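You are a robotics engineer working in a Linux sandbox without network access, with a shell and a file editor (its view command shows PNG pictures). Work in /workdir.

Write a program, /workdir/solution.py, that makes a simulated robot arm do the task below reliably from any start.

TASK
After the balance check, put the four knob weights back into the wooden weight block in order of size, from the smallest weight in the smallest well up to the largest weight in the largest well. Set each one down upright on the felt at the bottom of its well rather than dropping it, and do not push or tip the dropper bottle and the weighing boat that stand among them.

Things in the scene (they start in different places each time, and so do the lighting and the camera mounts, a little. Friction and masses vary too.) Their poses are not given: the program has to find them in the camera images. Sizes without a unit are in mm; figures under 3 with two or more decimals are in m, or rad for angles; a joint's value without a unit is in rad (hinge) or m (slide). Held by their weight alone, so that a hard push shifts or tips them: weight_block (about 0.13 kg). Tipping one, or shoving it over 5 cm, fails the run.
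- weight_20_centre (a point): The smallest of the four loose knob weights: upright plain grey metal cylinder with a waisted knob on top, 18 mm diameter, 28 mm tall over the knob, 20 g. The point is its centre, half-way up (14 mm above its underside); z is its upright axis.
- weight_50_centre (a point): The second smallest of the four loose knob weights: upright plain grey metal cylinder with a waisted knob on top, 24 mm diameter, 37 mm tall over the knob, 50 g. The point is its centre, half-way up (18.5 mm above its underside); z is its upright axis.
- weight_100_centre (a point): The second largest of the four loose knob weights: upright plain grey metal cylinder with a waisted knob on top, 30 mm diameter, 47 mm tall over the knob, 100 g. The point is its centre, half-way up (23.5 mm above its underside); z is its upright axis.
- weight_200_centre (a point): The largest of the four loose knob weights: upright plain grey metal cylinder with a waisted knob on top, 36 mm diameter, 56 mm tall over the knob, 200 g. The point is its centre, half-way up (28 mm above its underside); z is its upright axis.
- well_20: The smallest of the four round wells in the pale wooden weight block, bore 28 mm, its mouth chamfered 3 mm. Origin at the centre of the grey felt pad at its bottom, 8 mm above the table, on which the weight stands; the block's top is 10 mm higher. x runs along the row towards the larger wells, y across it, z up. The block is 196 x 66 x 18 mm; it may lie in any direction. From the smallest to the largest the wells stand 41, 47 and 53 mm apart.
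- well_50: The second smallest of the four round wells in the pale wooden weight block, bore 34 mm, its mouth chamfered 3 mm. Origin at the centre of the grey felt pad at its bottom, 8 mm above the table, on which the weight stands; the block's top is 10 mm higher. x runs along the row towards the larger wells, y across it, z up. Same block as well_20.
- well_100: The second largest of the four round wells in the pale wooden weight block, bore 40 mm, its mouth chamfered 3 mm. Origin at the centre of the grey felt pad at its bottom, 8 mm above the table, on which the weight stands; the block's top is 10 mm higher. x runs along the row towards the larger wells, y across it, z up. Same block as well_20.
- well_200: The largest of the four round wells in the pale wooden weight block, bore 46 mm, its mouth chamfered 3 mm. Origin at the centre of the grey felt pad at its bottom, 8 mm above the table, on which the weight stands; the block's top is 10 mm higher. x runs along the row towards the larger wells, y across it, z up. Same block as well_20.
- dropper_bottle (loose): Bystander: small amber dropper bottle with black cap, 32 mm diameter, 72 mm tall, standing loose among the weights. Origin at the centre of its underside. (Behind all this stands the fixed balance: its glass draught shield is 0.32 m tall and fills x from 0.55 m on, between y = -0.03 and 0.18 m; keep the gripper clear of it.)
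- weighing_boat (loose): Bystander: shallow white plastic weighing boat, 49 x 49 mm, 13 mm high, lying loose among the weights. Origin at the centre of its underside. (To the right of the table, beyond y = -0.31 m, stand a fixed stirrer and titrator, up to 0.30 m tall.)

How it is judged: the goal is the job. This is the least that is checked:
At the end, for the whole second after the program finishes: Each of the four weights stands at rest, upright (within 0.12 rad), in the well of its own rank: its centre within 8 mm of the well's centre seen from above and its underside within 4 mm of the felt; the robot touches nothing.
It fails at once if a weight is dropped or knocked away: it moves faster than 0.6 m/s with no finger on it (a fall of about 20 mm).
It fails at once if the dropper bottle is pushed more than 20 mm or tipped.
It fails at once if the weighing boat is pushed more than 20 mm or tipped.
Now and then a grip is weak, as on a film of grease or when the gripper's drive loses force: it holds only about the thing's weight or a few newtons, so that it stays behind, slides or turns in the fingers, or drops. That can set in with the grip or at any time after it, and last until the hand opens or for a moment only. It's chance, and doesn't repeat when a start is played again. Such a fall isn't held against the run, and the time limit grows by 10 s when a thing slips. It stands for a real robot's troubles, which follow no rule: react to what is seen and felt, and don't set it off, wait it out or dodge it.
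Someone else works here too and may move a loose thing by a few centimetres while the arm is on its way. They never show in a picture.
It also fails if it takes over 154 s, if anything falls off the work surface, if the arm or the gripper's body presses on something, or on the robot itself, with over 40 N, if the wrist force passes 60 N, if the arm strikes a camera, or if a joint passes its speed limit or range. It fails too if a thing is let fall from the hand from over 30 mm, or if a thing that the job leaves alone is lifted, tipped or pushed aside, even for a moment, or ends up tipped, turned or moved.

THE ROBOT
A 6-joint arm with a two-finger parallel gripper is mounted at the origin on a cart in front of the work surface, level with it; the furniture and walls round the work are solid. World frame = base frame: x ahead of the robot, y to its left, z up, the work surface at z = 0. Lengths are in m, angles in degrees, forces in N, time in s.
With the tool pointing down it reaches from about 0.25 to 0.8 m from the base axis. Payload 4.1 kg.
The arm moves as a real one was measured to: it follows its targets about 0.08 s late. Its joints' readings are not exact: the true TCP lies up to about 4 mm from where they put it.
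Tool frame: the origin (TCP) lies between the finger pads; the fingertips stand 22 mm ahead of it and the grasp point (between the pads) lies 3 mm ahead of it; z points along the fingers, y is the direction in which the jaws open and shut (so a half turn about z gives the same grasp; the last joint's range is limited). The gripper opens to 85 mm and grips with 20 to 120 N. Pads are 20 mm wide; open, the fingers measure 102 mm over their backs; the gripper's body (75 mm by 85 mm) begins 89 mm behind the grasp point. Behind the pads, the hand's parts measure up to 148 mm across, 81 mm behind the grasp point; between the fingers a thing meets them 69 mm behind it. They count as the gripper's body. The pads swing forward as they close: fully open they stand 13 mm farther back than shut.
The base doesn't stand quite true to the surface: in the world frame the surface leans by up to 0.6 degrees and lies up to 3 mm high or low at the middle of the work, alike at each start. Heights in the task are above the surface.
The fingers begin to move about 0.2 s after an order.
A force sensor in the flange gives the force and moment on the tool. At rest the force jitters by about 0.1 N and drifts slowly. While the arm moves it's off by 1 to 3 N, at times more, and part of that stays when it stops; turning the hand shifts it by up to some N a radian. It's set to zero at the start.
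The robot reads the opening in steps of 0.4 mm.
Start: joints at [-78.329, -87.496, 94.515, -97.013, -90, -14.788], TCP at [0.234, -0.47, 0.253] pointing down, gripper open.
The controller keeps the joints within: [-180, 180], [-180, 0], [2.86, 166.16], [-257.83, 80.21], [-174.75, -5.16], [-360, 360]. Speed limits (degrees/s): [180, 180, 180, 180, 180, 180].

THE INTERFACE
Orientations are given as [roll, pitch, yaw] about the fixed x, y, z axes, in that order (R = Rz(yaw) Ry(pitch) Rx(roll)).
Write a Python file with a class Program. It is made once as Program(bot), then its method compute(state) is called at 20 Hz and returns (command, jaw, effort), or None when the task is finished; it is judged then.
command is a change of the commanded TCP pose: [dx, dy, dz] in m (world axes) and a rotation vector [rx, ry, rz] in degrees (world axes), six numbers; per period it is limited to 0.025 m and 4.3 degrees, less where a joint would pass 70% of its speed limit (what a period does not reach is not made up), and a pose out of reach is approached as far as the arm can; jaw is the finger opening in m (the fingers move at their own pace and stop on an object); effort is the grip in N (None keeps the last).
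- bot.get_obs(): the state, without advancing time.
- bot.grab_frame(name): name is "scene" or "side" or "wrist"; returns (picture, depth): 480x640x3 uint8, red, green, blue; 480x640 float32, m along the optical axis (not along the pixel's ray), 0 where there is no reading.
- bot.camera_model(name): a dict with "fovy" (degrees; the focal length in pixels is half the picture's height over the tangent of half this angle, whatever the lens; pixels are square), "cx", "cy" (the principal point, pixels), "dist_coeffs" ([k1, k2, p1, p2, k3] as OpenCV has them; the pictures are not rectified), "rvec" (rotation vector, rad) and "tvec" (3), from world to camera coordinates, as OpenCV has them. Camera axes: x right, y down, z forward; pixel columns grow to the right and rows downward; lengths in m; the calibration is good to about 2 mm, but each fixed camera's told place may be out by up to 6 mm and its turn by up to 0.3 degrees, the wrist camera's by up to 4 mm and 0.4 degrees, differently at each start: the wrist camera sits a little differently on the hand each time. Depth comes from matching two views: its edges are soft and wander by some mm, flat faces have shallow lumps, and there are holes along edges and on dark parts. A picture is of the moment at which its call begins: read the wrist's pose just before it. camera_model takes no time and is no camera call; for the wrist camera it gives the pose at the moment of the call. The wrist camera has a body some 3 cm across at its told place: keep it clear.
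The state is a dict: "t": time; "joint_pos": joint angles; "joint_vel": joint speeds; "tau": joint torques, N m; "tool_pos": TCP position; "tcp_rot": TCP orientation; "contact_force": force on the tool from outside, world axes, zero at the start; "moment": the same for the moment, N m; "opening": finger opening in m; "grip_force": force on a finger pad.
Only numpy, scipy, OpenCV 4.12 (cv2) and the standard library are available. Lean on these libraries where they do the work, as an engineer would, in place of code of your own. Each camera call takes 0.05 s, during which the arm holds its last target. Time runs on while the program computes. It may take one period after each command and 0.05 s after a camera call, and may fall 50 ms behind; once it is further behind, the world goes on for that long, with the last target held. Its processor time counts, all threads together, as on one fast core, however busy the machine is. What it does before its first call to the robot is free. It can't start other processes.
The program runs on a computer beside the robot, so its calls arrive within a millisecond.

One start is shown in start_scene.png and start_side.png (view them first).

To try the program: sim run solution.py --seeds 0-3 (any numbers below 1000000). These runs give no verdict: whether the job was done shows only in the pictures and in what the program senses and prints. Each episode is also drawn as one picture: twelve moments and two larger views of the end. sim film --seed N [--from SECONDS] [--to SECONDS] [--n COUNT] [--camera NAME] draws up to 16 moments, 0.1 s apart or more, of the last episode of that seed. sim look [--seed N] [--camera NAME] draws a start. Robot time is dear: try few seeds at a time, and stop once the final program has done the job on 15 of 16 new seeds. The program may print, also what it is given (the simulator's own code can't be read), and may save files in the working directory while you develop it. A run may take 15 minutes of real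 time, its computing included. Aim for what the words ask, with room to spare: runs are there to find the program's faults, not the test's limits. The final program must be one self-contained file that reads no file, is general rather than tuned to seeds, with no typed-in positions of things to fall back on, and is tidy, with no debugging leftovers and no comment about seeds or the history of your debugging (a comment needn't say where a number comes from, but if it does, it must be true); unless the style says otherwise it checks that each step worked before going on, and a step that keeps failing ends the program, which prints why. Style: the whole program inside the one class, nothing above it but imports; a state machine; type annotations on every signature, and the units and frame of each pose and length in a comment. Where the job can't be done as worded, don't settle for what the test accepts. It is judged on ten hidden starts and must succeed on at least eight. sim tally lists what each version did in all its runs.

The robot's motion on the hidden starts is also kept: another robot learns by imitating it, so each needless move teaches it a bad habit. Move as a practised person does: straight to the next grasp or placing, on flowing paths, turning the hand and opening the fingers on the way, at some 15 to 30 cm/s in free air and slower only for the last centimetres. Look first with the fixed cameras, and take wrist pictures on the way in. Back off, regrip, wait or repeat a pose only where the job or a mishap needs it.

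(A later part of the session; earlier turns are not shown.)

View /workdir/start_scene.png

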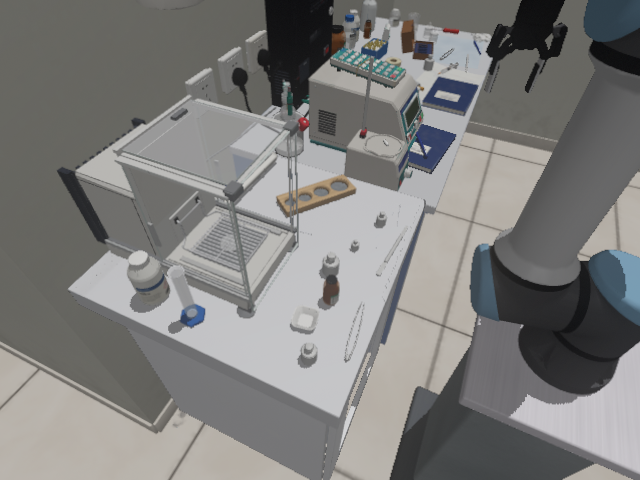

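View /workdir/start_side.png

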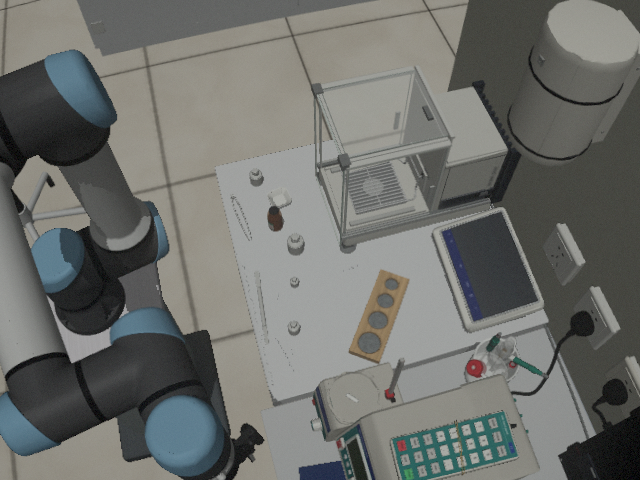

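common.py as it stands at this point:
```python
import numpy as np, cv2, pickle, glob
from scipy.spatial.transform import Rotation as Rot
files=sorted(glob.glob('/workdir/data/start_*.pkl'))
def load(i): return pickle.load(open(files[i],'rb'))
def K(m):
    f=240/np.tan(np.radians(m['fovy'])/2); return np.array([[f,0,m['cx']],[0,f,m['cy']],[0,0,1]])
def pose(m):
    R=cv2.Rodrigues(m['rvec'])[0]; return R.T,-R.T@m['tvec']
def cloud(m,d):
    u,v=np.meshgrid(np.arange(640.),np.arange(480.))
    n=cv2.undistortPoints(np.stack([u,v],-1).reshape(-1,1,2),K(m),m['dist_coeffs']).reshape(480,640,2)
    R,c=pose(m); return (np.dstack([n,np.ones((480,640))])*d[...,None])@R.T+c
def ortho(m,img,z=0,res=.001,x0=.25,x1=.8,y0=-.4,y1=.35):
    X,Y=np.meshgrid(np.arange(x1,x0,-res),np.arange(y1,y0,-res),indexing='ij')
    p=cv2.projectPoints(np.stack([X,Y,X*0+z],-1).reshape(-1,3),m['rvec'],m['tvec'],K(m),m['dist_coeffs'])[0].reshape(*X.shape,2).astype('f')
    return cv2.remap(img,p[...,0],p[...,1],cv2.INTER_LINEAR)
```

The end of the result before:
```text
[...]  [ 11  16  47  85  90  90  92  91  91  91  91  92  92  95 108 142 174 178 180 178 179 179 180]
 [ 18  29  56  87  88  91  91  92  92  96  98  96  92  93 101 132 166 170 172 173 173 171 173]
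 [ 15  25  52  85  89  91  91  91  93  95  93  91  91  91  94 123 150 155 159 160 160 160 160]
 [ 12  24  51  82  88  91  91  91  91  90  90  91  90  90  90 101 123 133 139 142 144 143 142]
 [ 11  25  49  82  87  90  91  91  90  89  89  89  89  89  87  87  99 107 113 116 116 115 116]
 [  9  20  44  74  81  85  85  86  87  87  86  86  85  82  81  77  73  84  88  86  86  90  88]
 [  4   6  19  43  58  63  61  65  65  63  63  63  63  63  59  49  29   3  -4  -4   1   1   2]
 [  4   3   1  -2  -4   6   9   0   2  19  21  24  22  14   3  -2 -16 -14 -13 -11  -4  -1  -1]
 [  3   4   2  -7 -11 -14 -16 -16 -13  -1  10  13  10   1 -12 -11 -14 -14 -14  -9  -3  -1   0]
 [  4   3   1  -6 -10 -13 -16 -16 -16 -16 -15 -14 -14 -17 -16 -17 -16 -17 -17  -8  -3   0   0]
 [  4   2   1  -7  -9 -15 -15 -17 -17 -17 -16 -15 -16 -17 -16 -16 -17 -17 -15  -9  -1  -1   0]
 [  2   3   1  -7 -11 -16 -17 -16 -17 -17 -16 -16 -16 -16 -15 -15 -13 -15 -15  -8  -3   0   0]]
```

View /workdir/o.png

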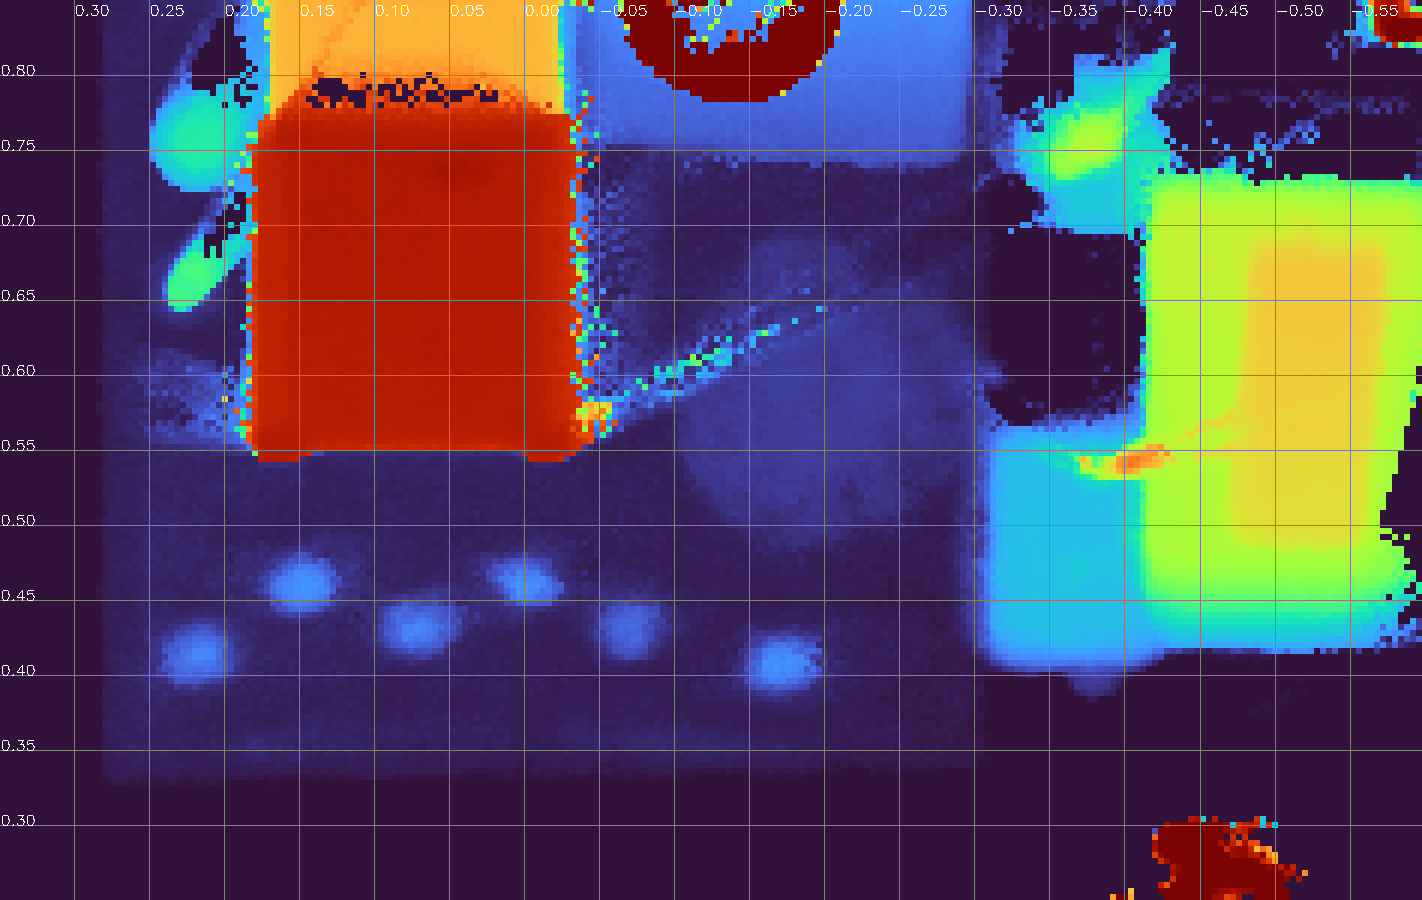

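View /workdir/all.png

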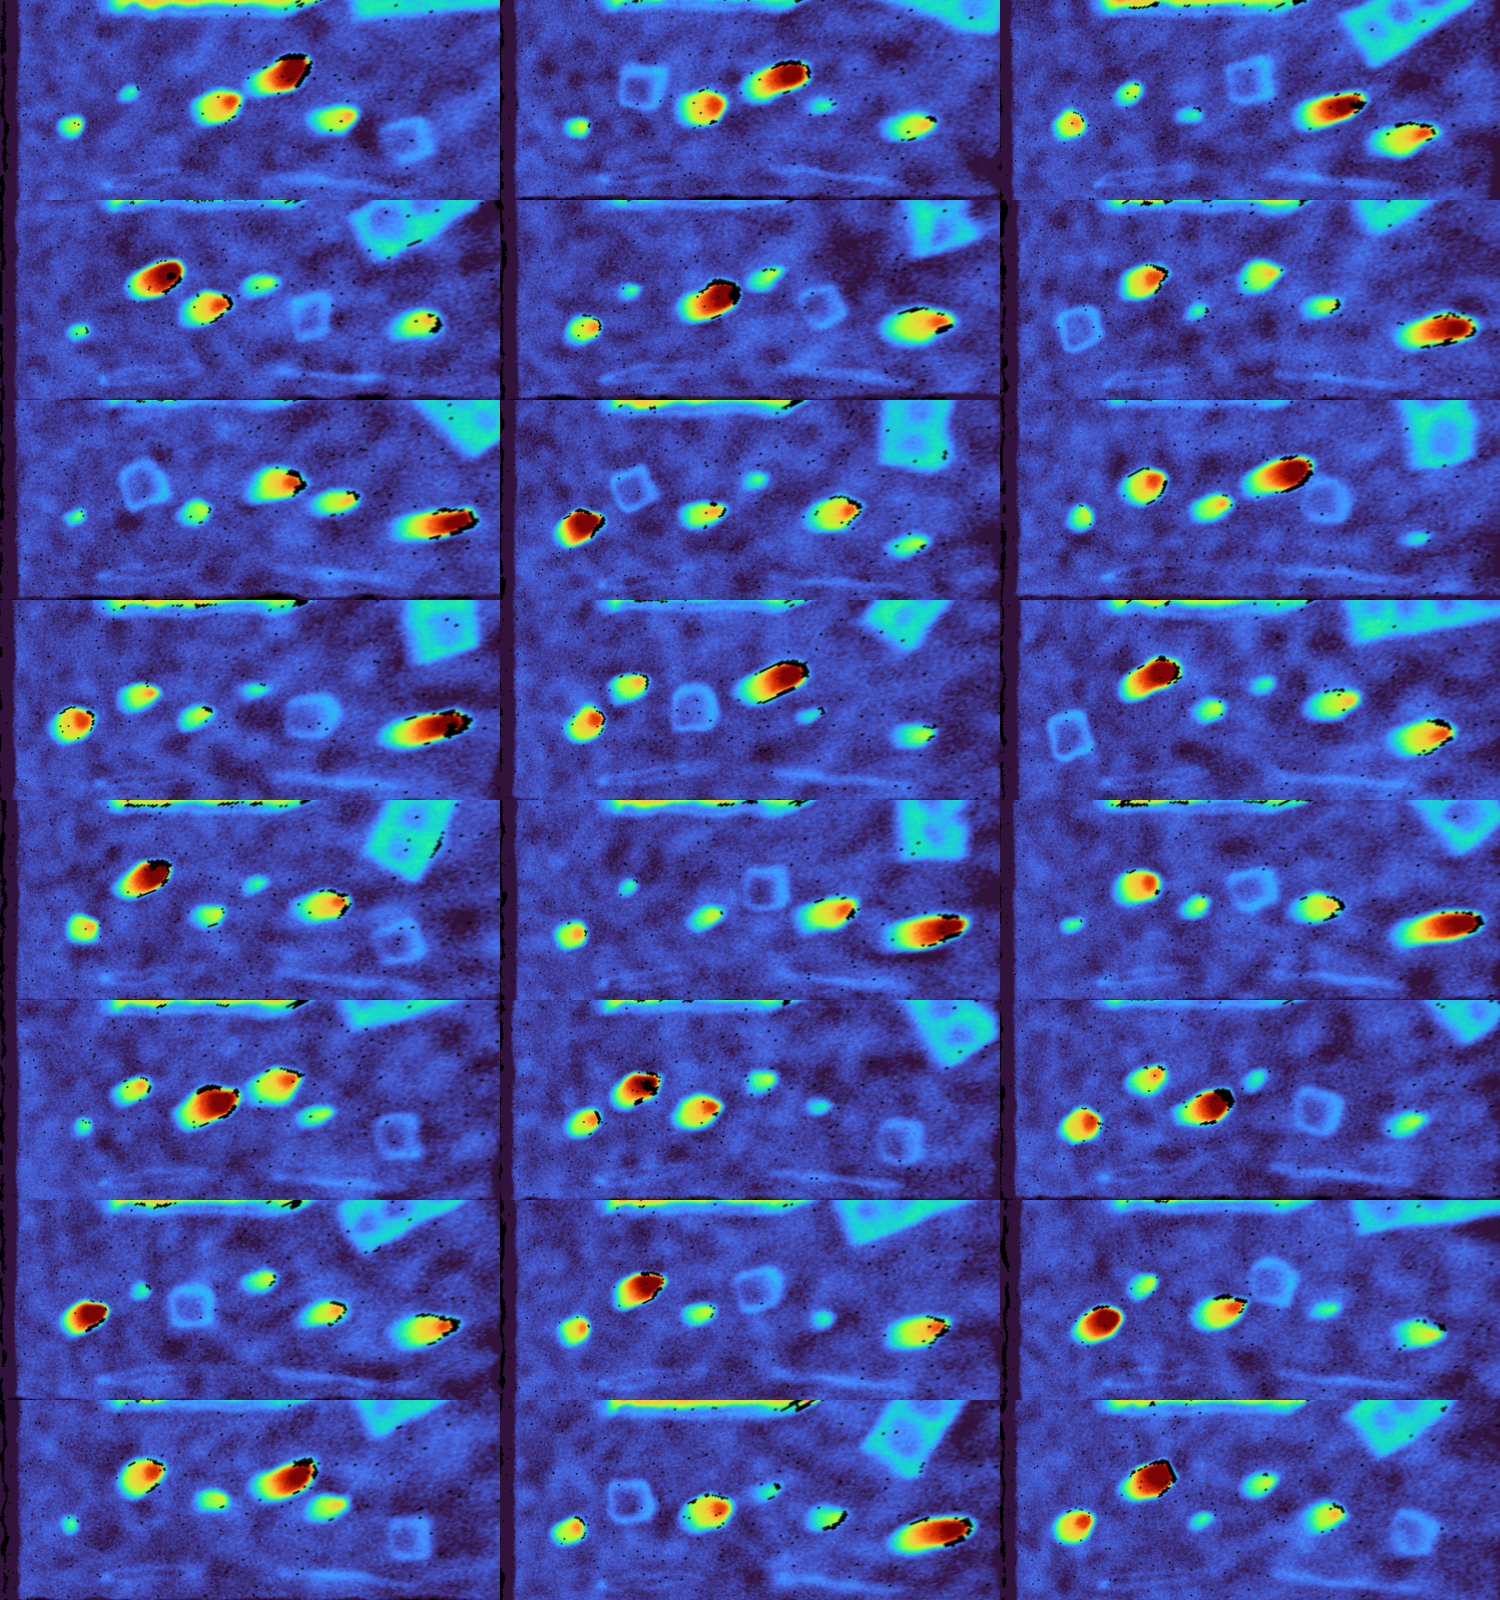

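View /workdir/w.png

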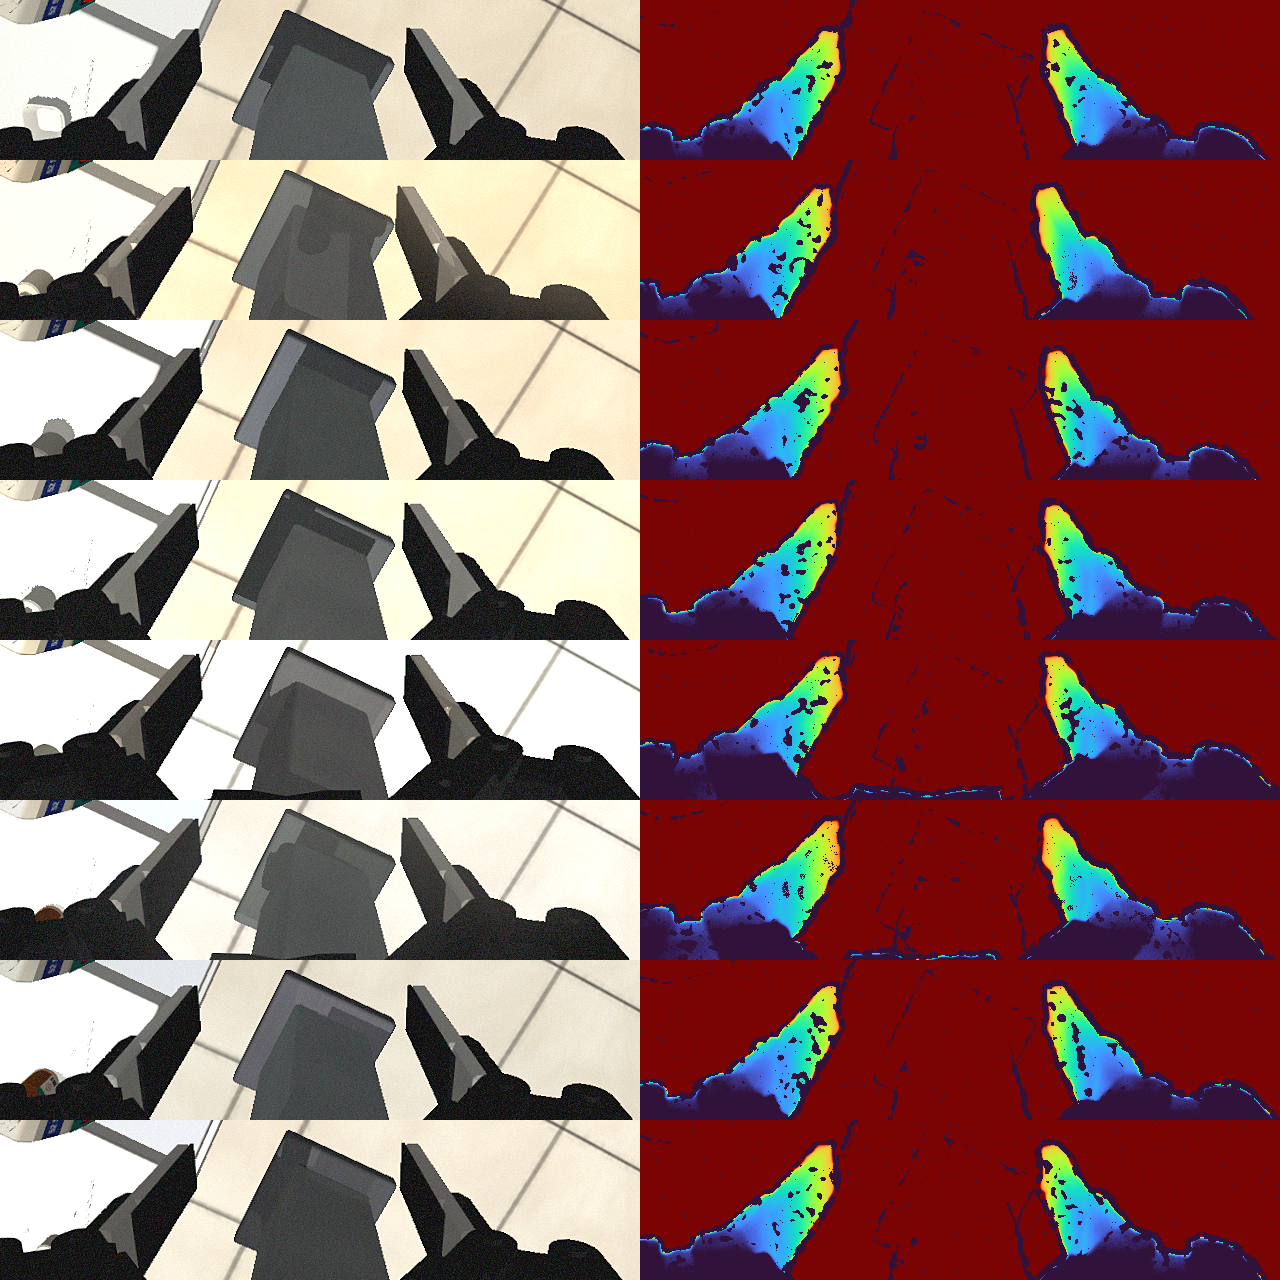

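```bash
cd /workdir; cat > a.py <<'E'
from common import *
from scipy import ndimage as ndi
for i in range(24):
    d=load(i)
    m,im,de=d['scene'];P=cloud(m,de)
    k=(de>0)&(P[...,0]>.35)&(P[...,0]<.72)&(abs(P[...,1])<.27)&(abs(P[...,2])<.015)
    p=P[k]
    for it in range(3):
        A=np.c_[p[:,0]-.5,p[:,1],np.ones(len(p))];c=np.linalg.lstsq(A,p[:,2],rcond=None)[0];r=p[:,2]-A@c;p=p[abs(r)<2.2*r.std()]
    h=P[...,2]-(c[0]*(P[...,0]-.5)+c[1]*P[...,1]+c[2])
    ok=(de>0)&(P[...,0]>.35)&(P[...,0]<.52)&(abs(P[...,1])<.28)
    h=np.where(ok,h,0).astype('f');hs=cv2.medianBlur(h,3)
    L,n=ndi.label(hs>.012);out=[]
    for j in range(1,n+1):
        k=L==j
        if k.sum()<10: continue
        top=np.percentile(hs[k],97);kk=k&(h>top*.7)
        out.append((round(top*1000),int((de[k]**2).sum()/K(m)[0,0]**2*1e6),*(np.median(P[kk][:,:2],0)*1000).round().astype(int).tolist()))
    print(i,sorted(out))
E
python3 a.py
cat > probe2.py <<'E'
import numpy as np, pickle
from scipy.spatial.transform import Rotation as Rot
class Program:
    def __init__(self, bot):
        self.bot=bot; self.g=self.run(); self.log=[]; self.st=[]
    def go(self,p,yaw,jaw,T):
        p0,y0=self.p.copy(),self.yaw; n=int(T/.05)
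        for i in range(1,n+1):
            s=i/n;s=s*s*(3-2*s);q=p0+(np.array(p)-p0)*s;y=y0+(yaw-y0)*s
            c=np.r_[q-self.p,0,0,y-self.yaw];self.p,self.yaw=q,y
            yield c,jaw,40
    def snap(self):
        s=self.bot.get_obs();m=self.bot.camera_model('wrist');self.log.append((s,m)+tuple(self.bot.grab_frame('wrist')))
    def run(self):
        s=self.bot.get_obs();self.p=s['tool_pos'];self.yaw=s['tcp_rot'][2]
        for p,y,j,T in [((.40,-.1,.18),-90,.06,2.5),((.43,.06,.14),-90,.06,1.2),((.43,.07,.10),-90,.05,.8),((.46,.15,.10),-120,.04,1),((.46,.15,.07),-120,.04,.8),((.46,.15,.13),-120,.02,.8),((.43,-.13,.13),-180,.02,1.6),((.57,-.15,.10),-180,.02,1.2),((.57,-.15,.06),-180,.0,1)]:
            yield from self.go(p,y,j,T); self.snap()
            yield from self.go(p,y,j,.4); self.snap()
        pickle.dump((self.log,self.st),open('/workdir/data/p2.pkl','wb'))
    def compute(self,s):
        self.st.append((s,getattr(self,'p',None)))
        return next(self.g,None)
E
sim run probe2.py --seeds 0; cat > b.py <<'E'
from common import *
log,st=pickle.load(open('data/p2.pkl','rb'))
t=[]
for i in (1,3,5,9,15,17):
    s,m,im,de=log[i];P=cloud(m,de);print(s['tool_pos'],s['opening'],s['contact_force'])
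    v=cv2.applyColorMap(np.clip((P[...,2]+.005)/.07*255,0,255).astype('u1'),cv2.COLORMAP_TURBO);v[de==0]=0
    t.append(np.vstack([im[...,::-1],v]))
cv2.imwrite('w.png',np.vstack([np.hstack(t[:3]),np.hstack(t[3:])]))
E
python3 b.py
```

View /workdir/w.png

```text
0 [(20, 171, 453, 157), (33, 503, 413, 226), (41, 1016, 420, -74), (53, 1439, 433, 65), (71, 1426, 462, 9)]
1 [(20, 215, 439, -72), (32, 415, 413, 218), (39, 906, 413, -167), (54, 1482, 432, 81), (69, 1644, 462, 8)]
2 [(19, 692, 511, -150), (20, 212, 429, 79), (33, 491, 453, 156), (44, 908, 414, 228), (50, 1400, 400, -159), (67, 1617, 428, -56)]
3 [(20, 636, 511, -148), (26, 252, 408, 216), (30, 544, 462, 7), (40, 880, 416, -167), (54, 1249, 432, 77), (71, 1530, 461, 144)]
4 [(14, 70, 518, -233), (22, 192, 455, 156), (31, 501, 470, 4), (46, 831, 408, 214), (49, 1581, 415, -163), (70, 1466, 435, 87)]
5 [(21, 192, 433, 78), (33, 482, 437, -62), (39, 998, 470, 12), (52, 1203, 461, 150), (66, 1618, 405, -170)]
6 [(13, 43, 455, 115), (19, 361, 514, -248), (25, 216, 425, 221), (32, 597, 430, 84), (41, 817, 440, -72), (53, 1298, 458, 0), (71, 1467, 411, -165)]
7 [(19, 1111, 499, -196), (22, 246, 468, 7), (29, 482, 392, -169), (44, 884, 426, 73), (50, 1242, 425, -73), (70, 1356, 407, 230)]
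8 [(17, 916, 499, -195), (18, 124, 399, -178), (33, 541, 421, 218), (41, 849, 433, 70), (53, 1278, 455, 151), (70, 1646, 461, 11)]
9 [(17, 692, 509, -207), (21, 217, 457, 9), (34, 577, 425, 84), (43, 900, 446, 151), (54, 1362, 414, 231), (68, 1543, 407, -154)]
10 [(16, 141, 515, -170), (17, 104, 427, -54), (29, 540, 403, -171), (42, 856, 456, 163), (54, 1192, 412, 216), (71, 1537, 456, 16)]
11 [(21, 216, 462, 0), (32, 531, 431, 67), (40, 1066, 438, -74), (51, 1371, 398, -168), (73, 1671, 459, 153)]
12 [(19, 1599, 503, -174), (21, 206, 464, 9), (34, 543, 427, 68), (43, 899, 410, 215), (48, 1139, 435, -56), (72, 1325, 460, 159)]
13 [(18, 809, 508, -198), (21, 171, 461, 157), (33, 597, 425, 69), (44, 851, 402, 228), (50, 1371, 427, -63), (70, 1656, 404, -158)]
14 [(18, 244, 515, -235), (23, 232, 415, 224), (30, 465, 436, 85), (41, 947, 433, -51), (53, 1364, 454, 157), (69, 1787, 407, -169)]
15 [(24, 223, 414, 209), (29, 481, 426, -60), (43, 759, 453, 156), (51, 1406, 458, -3), (69, 1749, 430, 85)]
16 [(17, 529, 509, -237), (18, 146, 440, -77), (30, 472, 469, -3), (47, 863, 418, 208), (54, 1384, 430, 79), (65, 1208, 453, 161)]
17 [(20, 230, 471, 7), (30, 532, 419, -165), (45, 962, 467, 140), (55, 1337, 413, 218), (70, 1357, 428, 87)]
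18 [(14, 122, 517, -140), (20, 196, 458, 137), (33, 517, 469, 1), (43, 789, 429, -69), (50, 1263, 410, -183), (73, 1338, 420, 221)]
19 [(14, 65, 518, -122), (19, 174, 424, -73), (32, 573, 428, 76), (47, 919, 408, 223), (49, 1296, 406, -169), (72, 1333, 450, 161)]
20 [(23, 302, 433, -73), (33, 531, 459, 142), (36, 843, 403, -174), (53, 1261, 427, 60), (71, 1555, 409, 209)]
21 [(23, 228, 416, 226), (33, 618, 442, 63), (38, 815, 435, -66), (55, 1410, 467, 151), (69, 1624, 458, 0)]
22 [(15, 100, 514, -197), (16, 772, 495, -162), (22, 185, 454, -5), (29, 494, 422, -70), (45, 832, 406, 231), (53, 1417, 426, 77), (66, 1686, 399, -164)]
23 [(18, 451, 513, -148), (22, 227, 421, 73), (32, 565, 461, 8), (40, 865, 423, -63), (56, 1363, 411, 226), (72, 1449, 456, 152)]
seed 0: ran (16.6 s)
  peaks (forces smoothed over 0.04 s; joint_speed as a share of its limit): {'wrist_N': 0.81, 'joint_speed': 0.33}
seed 0 drawn, picture: /workdir/pics/film_25_0.png
1 run
[ 0.39999863 -0.09999546  0.17999664] 0.059974 [ 2.79973506 -1.57683961 -0.49811317]
[0.42999862 0.06000398 0.14000341] 0.059974 [ 3.10029209 -1.28858047 -0.48395817]
[0.4300031  0.07000135 0.10000247] 0.050042 [ 2.73156553 -1.37727995  0.05601304]
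[0.46000224 0.15000366 0.07000529] 0.04011 [ 4.79594754 -4.1083504   0.55685206]
[ 0.5700011  -0.14999884  0.09999737] 0.019864 [  2.55831679 -10.70671543   0.10798468]
[ 0.56999841 -0.14999741  0.06000034] 0.0 [  4.16556556 -10.85798838   0.55253345]
```

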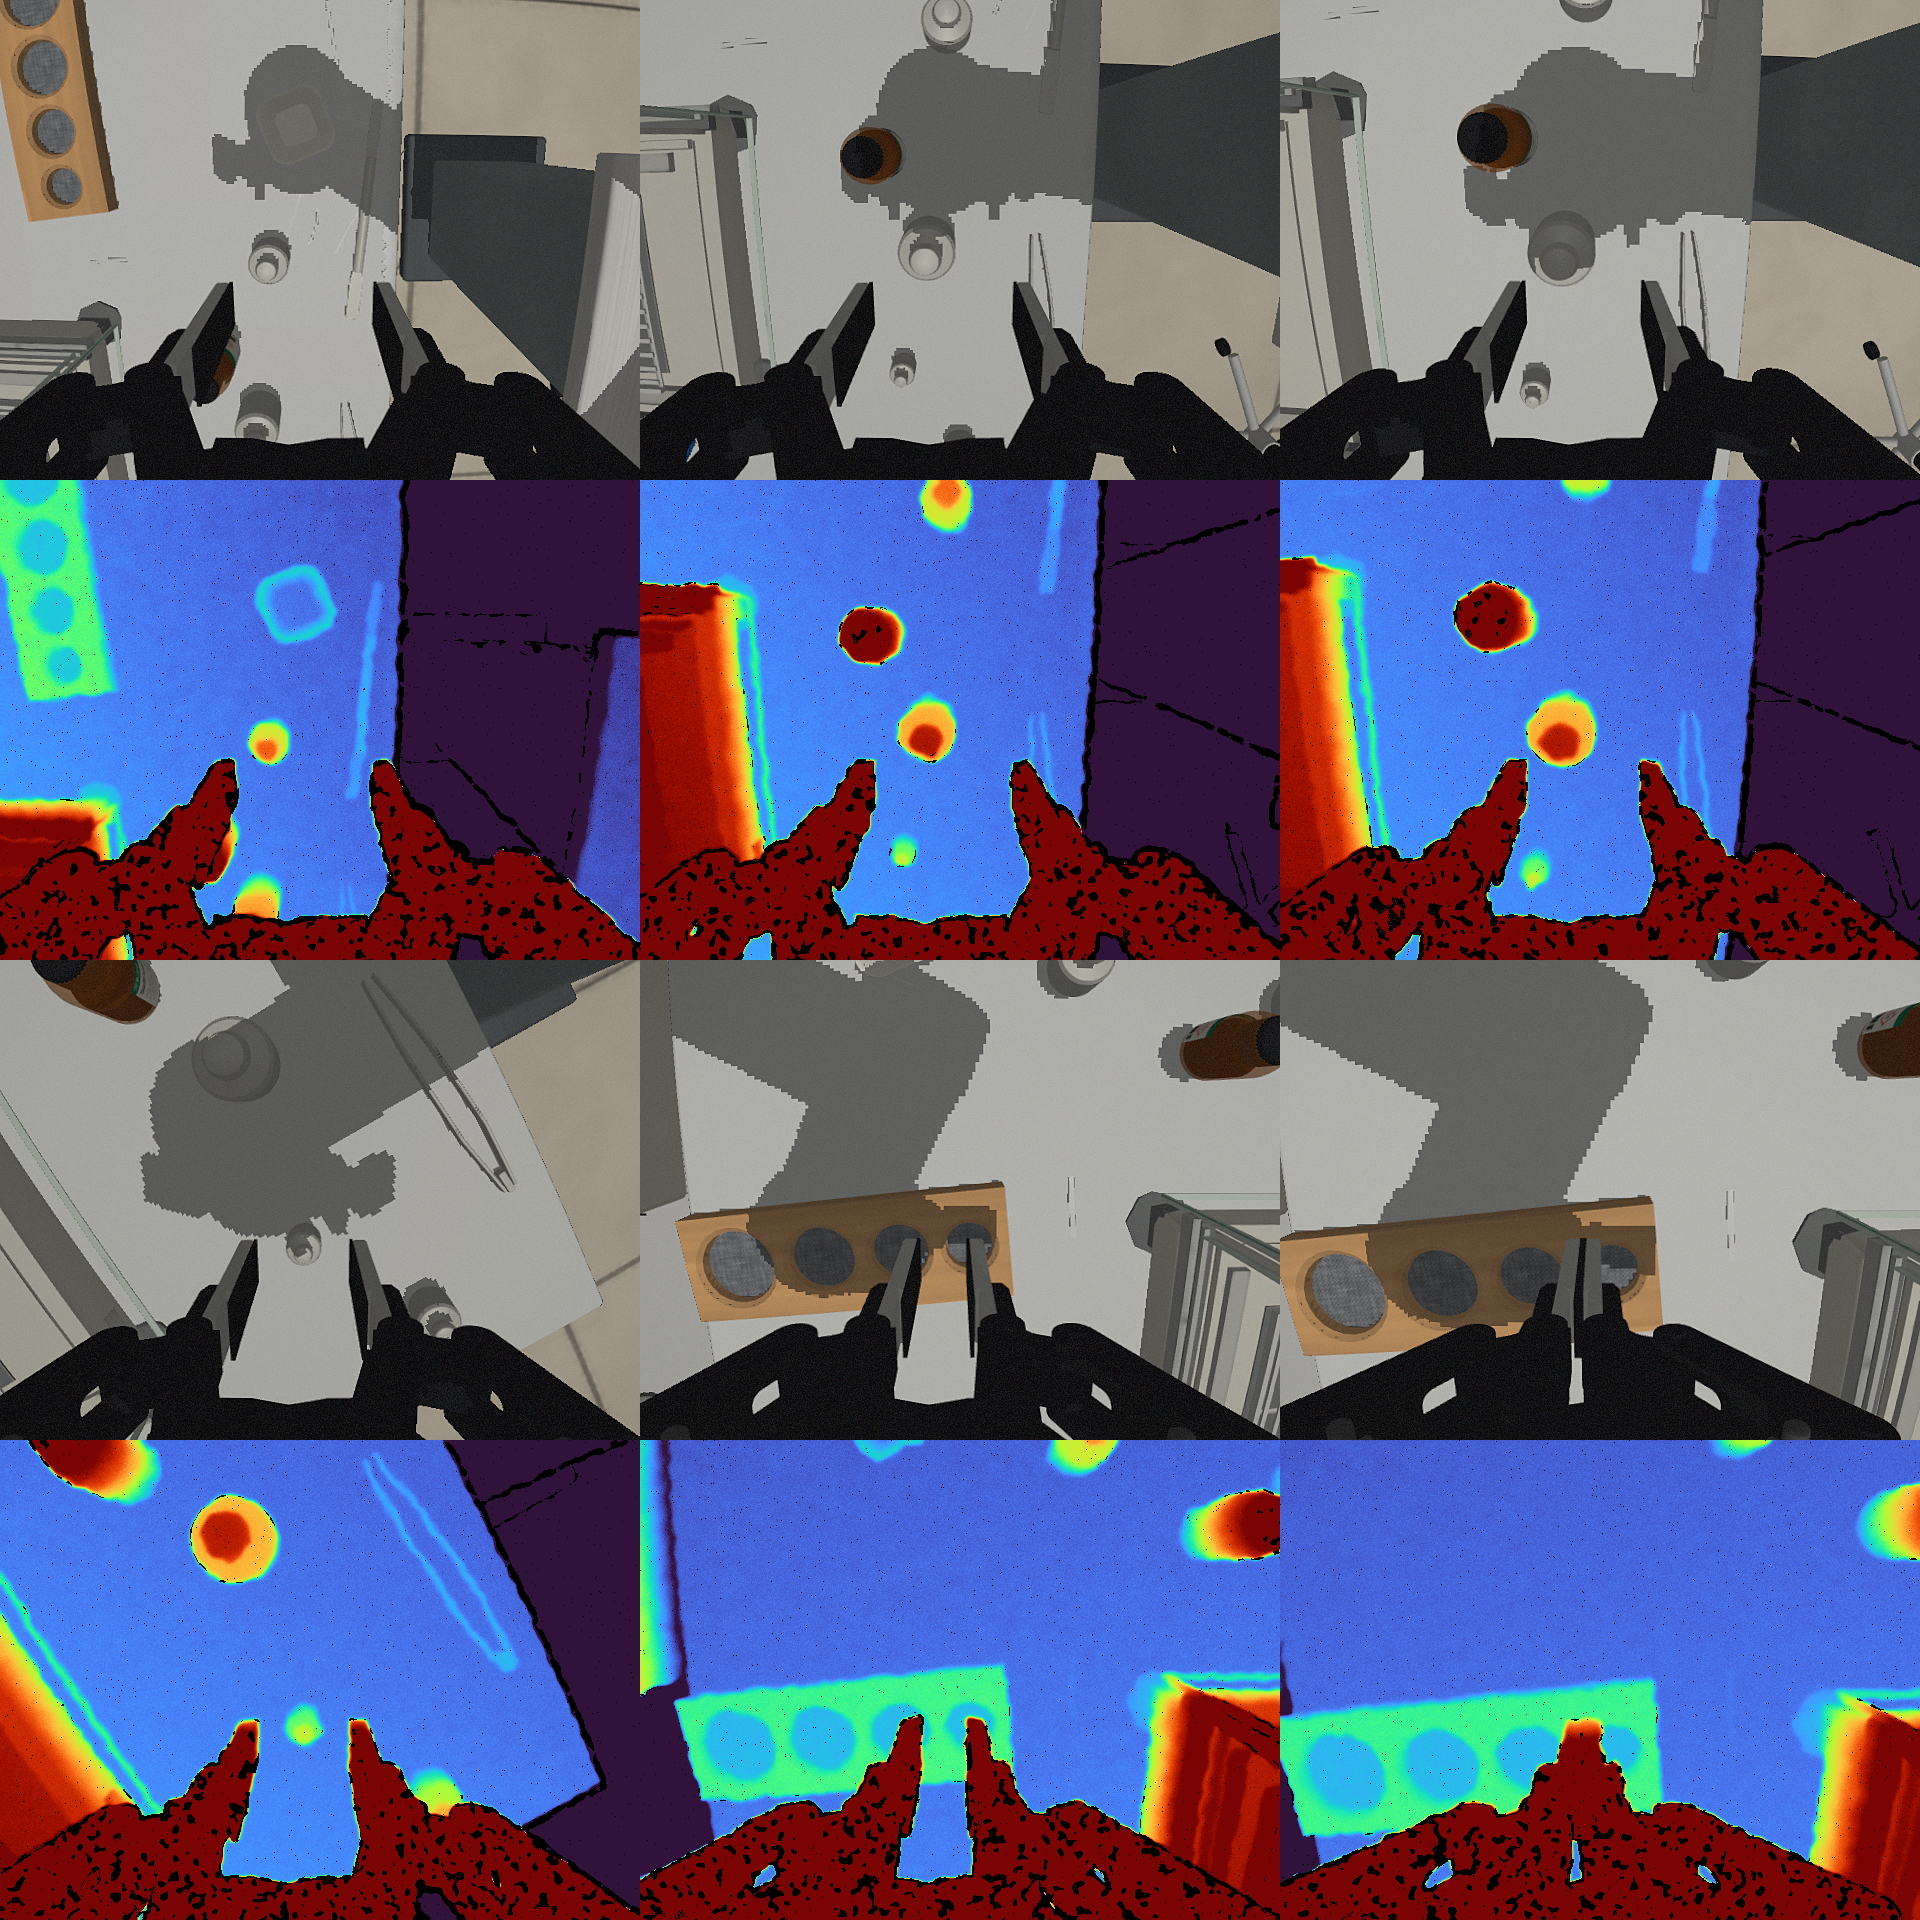

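```bash
cd /workdir; cat > b.py <<'E'
from common import *
np.set_printoptions(linewidth=200,suppress=True,precision=1)
log,st=pickle.load(open('data/p2.pkl','rb'))
def plane(P,de):
    k=(de>0)&(P[...,0]>.37)&(P[...,0]<.72)&(abs(P[...,1])<.27)&(abs(P[...,2])<.012)
    p=P[k]
    for it in range(4):
        A=np.c_[p[:,0]-.5,p[:,1],np.ones(len(p))];c=np.linalg.lstsq(A,p[:,2],rcond=None)[0];r=p[:,2]-A@c;p=p[abs(r)<2.2*r.std()]
    return c,P[...,2]-(c[0]*(P[...,0]-.5)+c[1]*P[...,1]+c[2])
for i,(s,m,im,de) in enumerate(log):
    P=cloud(m,de);c,h=plane(P,de);print(i,c*1000,end=' ')
    for xy,H in (((.433,.065),.056),((.453,.157),.028),((.42,-.074),.047)):
        k=(np.linalg.norm(P[...,:2]-xy,axis=2)<.03)&(h>.5*H)&(h<H+.004)&(de>0)
        if k.sum()>50:
            q=P[k][:,:2].mean(0);print(q*1000,end=' ')
            if i in(9,):
                r=np.linalg.norm(P[...,:2]-q,axis=2);print('\n',np.array([np.median(h[(abs(r-a*.001)<.0005)&(de>0)]) for a in range(1,23)])*1000)
    print()
for i in (1,5,9,15,17):
    s,m,im,de=log[i];Rt=Rot.from_euler('xyz',s['tcp_rot'],degrees=True).as_matrix();T=(cloud(m,de)-s['tool_pos'])@Rt
    dark=cv2.erode(((im.max(2)<90)&(de>0)).astype('u1'),np.ones((3,3)))>0
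    print(s['opening'])
    for z in np.arange(-.09,.021,.01):
        k=dark&(abs(T[...,2]-z)<.003)
        if k.sum()>10: print('  ',round(z*1000),np.percentile(T[k][:,1],[1,99])*1000,round(np.percentile(T[k][:,0],98)*1000))
t=[cv2.resize(np.hstack([load(i)['wrist'][1][270:350,160:220],load(i)['wrist'][1][270:350,385:445]])[...,::-1],None,fx=2.2,fy=2.2,interpolation=0) for i in range(24)]
cv2.imwrite('w.png',np.vstack([np.hstack(t[i:i+6]) for i in range(0,24,6)]))
print(np.array([np.r_[s['t'],s['tool_pos']*1000,p*1000,s['contact_force']] for s,p in st[1:130:3]]))
E
python3 b.py
```

View /workdir/w.png

View /workdir/pics/film_25_0.png

```text
0 [16.7 10.2  6.7] [441.1  51.8] [428.4 -78.9] 
1 [16.6 10.1  6.7] [440.9  52.1] [428.4 -79.3] 
2 [16.  12.4  5.5] [441.5  59.6] [461.8 152.6] [429.7 -72. ] 
3 [16.2 12.4  5.6] [441.4  59.6] [461.2 152.9] [429.8 -71. ] 
4 [16.1 12.5  5.3] [441.6  59.4] [462.1 153.1] [429.7 -62.1] 
5 [16.  12.6  5.3] [441.5  59.6] [461.8 153.3] [429.5 -61.7] 
6 [15.7 10.3  5. ] [442.4  64.5] [461.8 155.1] 
7 [15.6 10.1  5. ] [442.5  64.7] [461.5 156.1] 
8 [15.6 10.2  4.8] [442.3  64.5] [461.3 154.8] 
9 [15.5 10.2  4.8] [442.2  64.5] 
 [55.7 55.7 55.5 55.3 55.1 54.3 53.1 51.5 46.4 39.  38.3 37.8 37.6 37.4 36.  33.3 30.9  7.3  0.8  0.4  0.3  0.3]
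[460.7 155.7] 
 [ 26.9  26.   24.9  21.1  19.4  18.5  16.9  14.6   9.5   1.5   1.    0.6   1.9 158.4 159.2 157.6 154.2  90.1  65.6   1.    2.6  78.7]

10 [15.6 10.2  5.1] [442.8  64.6] [462.7 155.3] 
11 [15.7 10.2  5.2] [442.9  64.5] [463.1 154.8] 
12 [12.3  2.2  4.9] [441.9  53.1] [428.8 -80.1] 
13 [12.4  2.1  4.8] [441.9  52.8] [428.8 -80.5] 
14 [12.6  2.9  4. ] [440.2 -81.6] 
15 [12.9  2.7  4. ] [441.  -81.1] 
16 [12.8  2.7  3.8] [446.2 -80.3] 
17 [12.8  2.7  3.8] [446.4 -80.1] 
0.059974
   -90 [-59.7  64.2] 15
   -80 [-59.9  64.1] 14
   -70 [-58.5  62.1] 11
   -60 [-60.1  65.8] 10
   -50 [-41.2  42.7] 8
   -40 [-39.2  43.2] 8
   -30 [-40.6  42.5] 8
   -20 [-41.8  36.6] 8
   -10 [-35.2  36.6] 8
   0 [-35.   38.5] 8
   10 [-36.3  38.1] 8
   20 [-37.   38.5] 5
0.050042
   -90 [-58.3  60.8] 15
   -80 [-57.5  59.2] 14
   -70 [-54.5  57. ] 11
   -60 [-48.7  57.3] 11
   -50 [-41.1  46.6] 8
   -40 [-36.5  38.8] 8
   -30 [-36.3  39.2] 8
   -20 [-38.7  39.7] 8
   -10 [-34.9  31.6] 8
   0 [-30.2  33. ] 8
   10 [-30.2  32.2] 9
   20 [-50.9  33.5] 75
0.04011
   -90 [-56.9  60. ] 15
   -80 [-54.2  55.8] 15
   -70 [-49.9  52.8] 11
   -60 [-52.2  56.2] 11
   -50 [-38.5  38.4] 8
   -40 [-31.3  32.9] 8
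   -30 [-31.  33.] 8
   -20 [-33.2  34. ] 9
   -10 [-86.5  27.1] 115
   0 [-138.7   26.4] 117
   10 [-84.   25.2] 119
   20 [-90.7  24.5] 121
0.019864
   -90 [-53.4  55. ] 15
   -80 [-49.6  48.8] 15
   -70 [-42.8  43.8] 11
   -60 [-43.3  45.6] 12
   -50 [-48.7  59.1] 9
   -40 [-22.   23.7] 8
   -30 [-22.1  23.9] 9
   -20 [-18.9 126.1] 14
   -10 [-20.1 130.9] 14
   0 [-16.1 131.2] 14
   10 [-16.3 135.2] 14
   20 [-13.5 163.8] 14
0.0
   -90 [-50.9  52.8] 15
   -80 [-42.3  48.1] 15
   -70 [-35.3  36.7] 11
   -60 [-35.4  37.1] 12
   -50 [-39.2  30.2] 9
   -40 [-29.4  13.5] 8
   -30 [-11.3  13.4] 8
   -20 [-10.6 125.9] 14
   -10 [ -5.8 131.5] 8
   0 [ -4.4 145.4] 12
   10 [ -6.9 138. ] 104
   20 [ -5.4 142.5] 107
[[   0.1  234.  -469.9  253.2  234.1 -469.6  253.1    0.    -0.2    0.1]
 [   0.2  235.3 -466.8  252.4  236.9 -463.3  251.8   -1.5   -0.4   -0.5]
 [   0.3  239.8 -456.8  250.5  242.8 -450.3  249.3   -0.4    0.3    0.4]
 [   0.5  247.1 -440.6  247.3  251.2 -431.5  245.5   -0.1   -0.9    0.1]
 [   0.7  256.8 -419.1  243.1  261.8 -408.   240.9   -0.2    0.2    0.4]
 [   0.8  268.4 -393.4  238.   274.  -380.6  235.5   -0.2   -0.3   -0.2]
 [   0.9  281.4 -364.3  232.3  287.6 -350.3  229.5    0.    -1.5   -0.3]
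 [   1.1  295.6 -332.9  226.1  302.1 -318.1  223.1    0.8   -0.6   -0.5]
 [   1.2  310.3 -300.1  219.6  317.  -285.   216.6    0.7   -1.     0.1]
 [   1.4  325.2 -266.9  213.   331.8 -251.9  210.     1.4    0.7   -0.6]
 [   1.6  339.9 -234.2  206.6  346.3 -219.7  203.7    1.6   -0.3   -0.3]
 [   1.7  353.9 -203.   200.4  359.9 -189.4  197.7    1.7   -1.2   -0.3]
 [   1.9  366.8 -174.2  194.7  372.2 -162.   192.3    2.8   -0.9   -0.6]
 [   2.   378.2 -148.8  189.7  382.7 -138.5  187.6    2.    -1.2   -0.4]
 [   2.1  387.6 -127.8  185.5  391.1 -119.7  183.9    2.1   -0.4   -0.8]
 [   2.3  394.6 -112.1  182.4  397.  -106.7  181.3    2.2   -0.2   -0.1]
 [   2.5  398.8 -102.6  180.6  399.8 -100.4  180.1    2.5   -0.5   -0.4]
 [   2.6  400.  -100.   180.   400.  -100.   180.     3.2   -1.5   -0.4]
 [   2.8  400.  -100.   180.   400.  -100.   180.     3.1   -1.6   -0.3]
 [   3.   400.  -100.   180.   400.  -100.   180.     2.8   -1.6   -0.5]
 [   3.1  400.6  -97.2  179.3  401.4  -92.5  178.1    2.8   -2.7   -0.8]
 [   3.3  403.3  -82.8  175.7  405.1  -73.   173.3    2.4   -2.2   -0.8]
 [   3.5  407.9  -58.7  169.6  410.2  -45.7  166.4    2.2   -1.7    0.8]
 [   3.6  413.5  -29.   162.3  416.   -14.8  158.7    1.9   -1.9   -1.3]
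 [   3.8  419.2    1.9  154.5  421.6   15.4  151.2    2.6   -1.2   -1.1]
 [   3.9  424.4   29.8  147.6  426.4   40.6  144.8    2.9   -1.6   -1.1]
 [   4.   428.2   50.3  142.4  429.4   56.6  140.9    2.8   -0.7   -0.7]
 [   4.2  429.9   60.   140.   430.    60.   140.     3.1   -1.2   -0.1]
 [   4.4  430.    60.   140.   430.    60.   140.     2.6   -1.4   -0.2]
 [   4.5  430.    60.   140.   430.    60.   140.     3.    -1.3   -0.2]
 [   4.8  430.    60.1  139.6  430.    60.4  138.3    3.    -2.1    0.4]
 [   4.9  430.1   61.3  134.6  430.    62.3  130.7    2.9   -1.3    0.1]
 [   5.   430.1   63.7  125.   430.    65.   120.     2.7   -1.5    0.4]
 [   5.2  430.    66.5  114.   430.    67.7  109.3    2.4   -1.7   -0.4]
 [   5.3  429.9   68.8  104.7  430.    69.6  101.7    2.8   -0.6    0.5]
 [   5.5  429.9   70.   100.   430.    70.   100.     2.9   -1.6    0.4]
 [   5.7  430.    70.   100.   430.    70.   100.     2.4   -1.2   -0.1]
 [   5.8  430.    70.   100.   430.    70.   100.     2.8   -1.5   -0.1]
 [   6.   430.2   70.5  100.   430.8   72.2  100.     2.3   -1.9    0.1]
 [   6.2  432.7   77.2  100.   434.7   82.5  100.     3.1   -2.2   -0. ]
 [   6.3  437.8   90.7  100.   440.6   98.2  100.     3.1   -2.5    0.5]
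 [   6.5  444.2  107.8  100.   447.2  116.   100.     2.8   -3.    -0.5]
 [   6.7  450.8  125.3  100.   453.5  132.7  100.     5.    -3.5   -0.6]]
```

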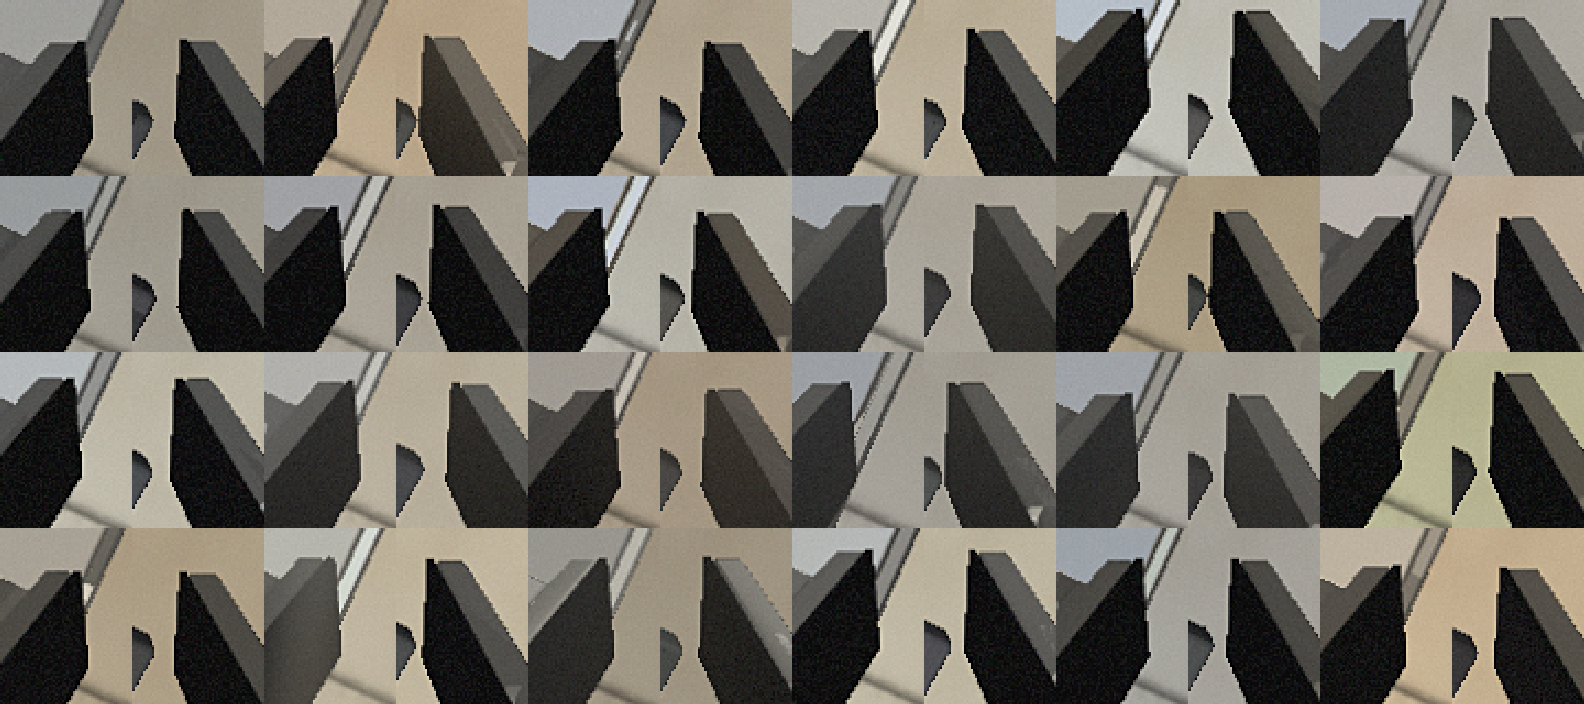

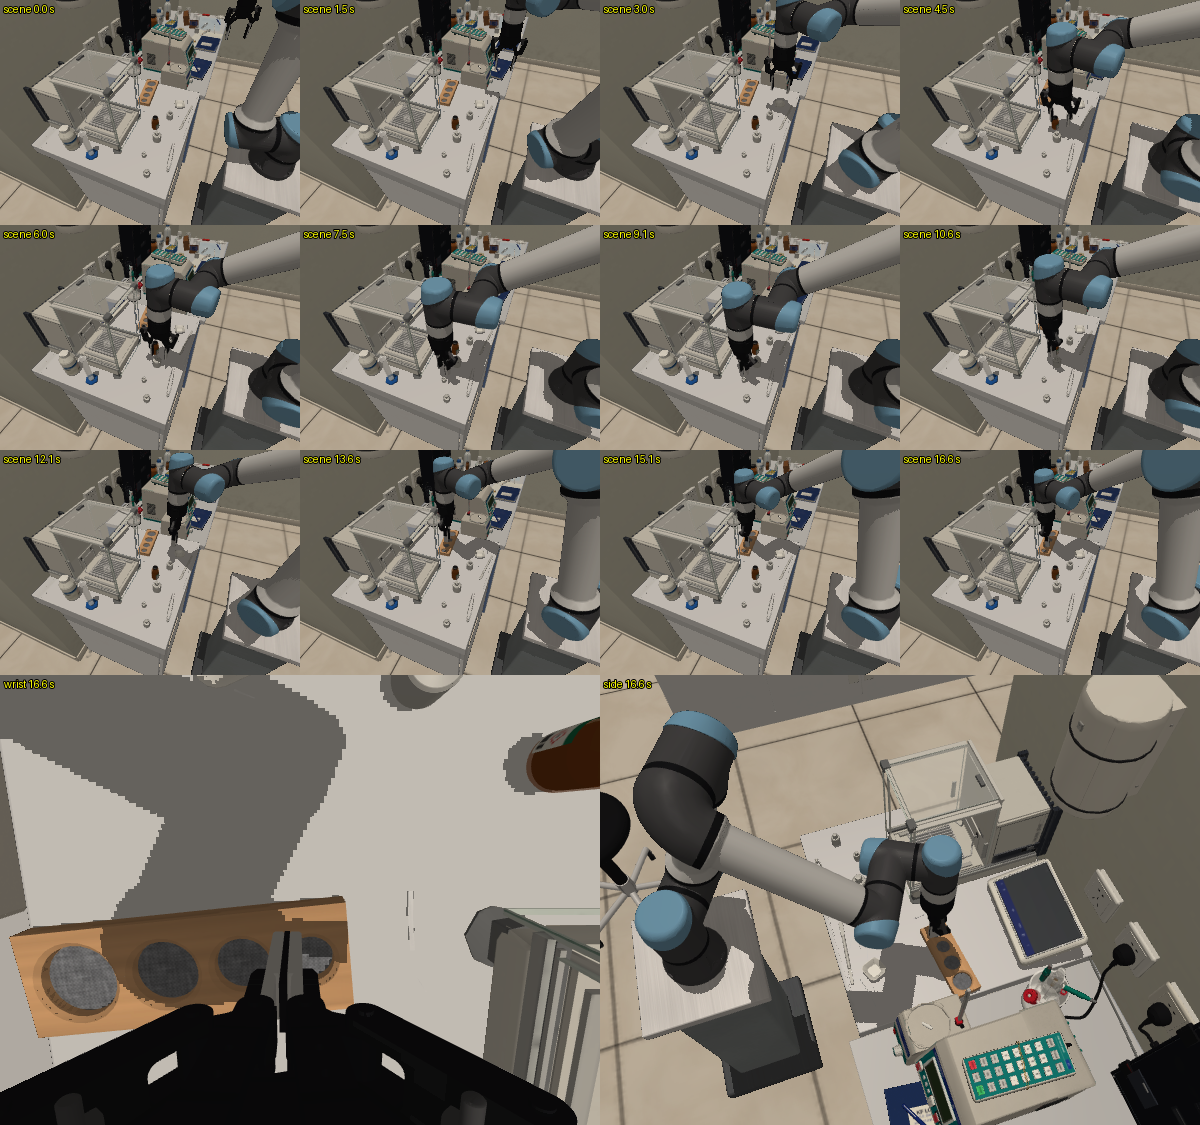

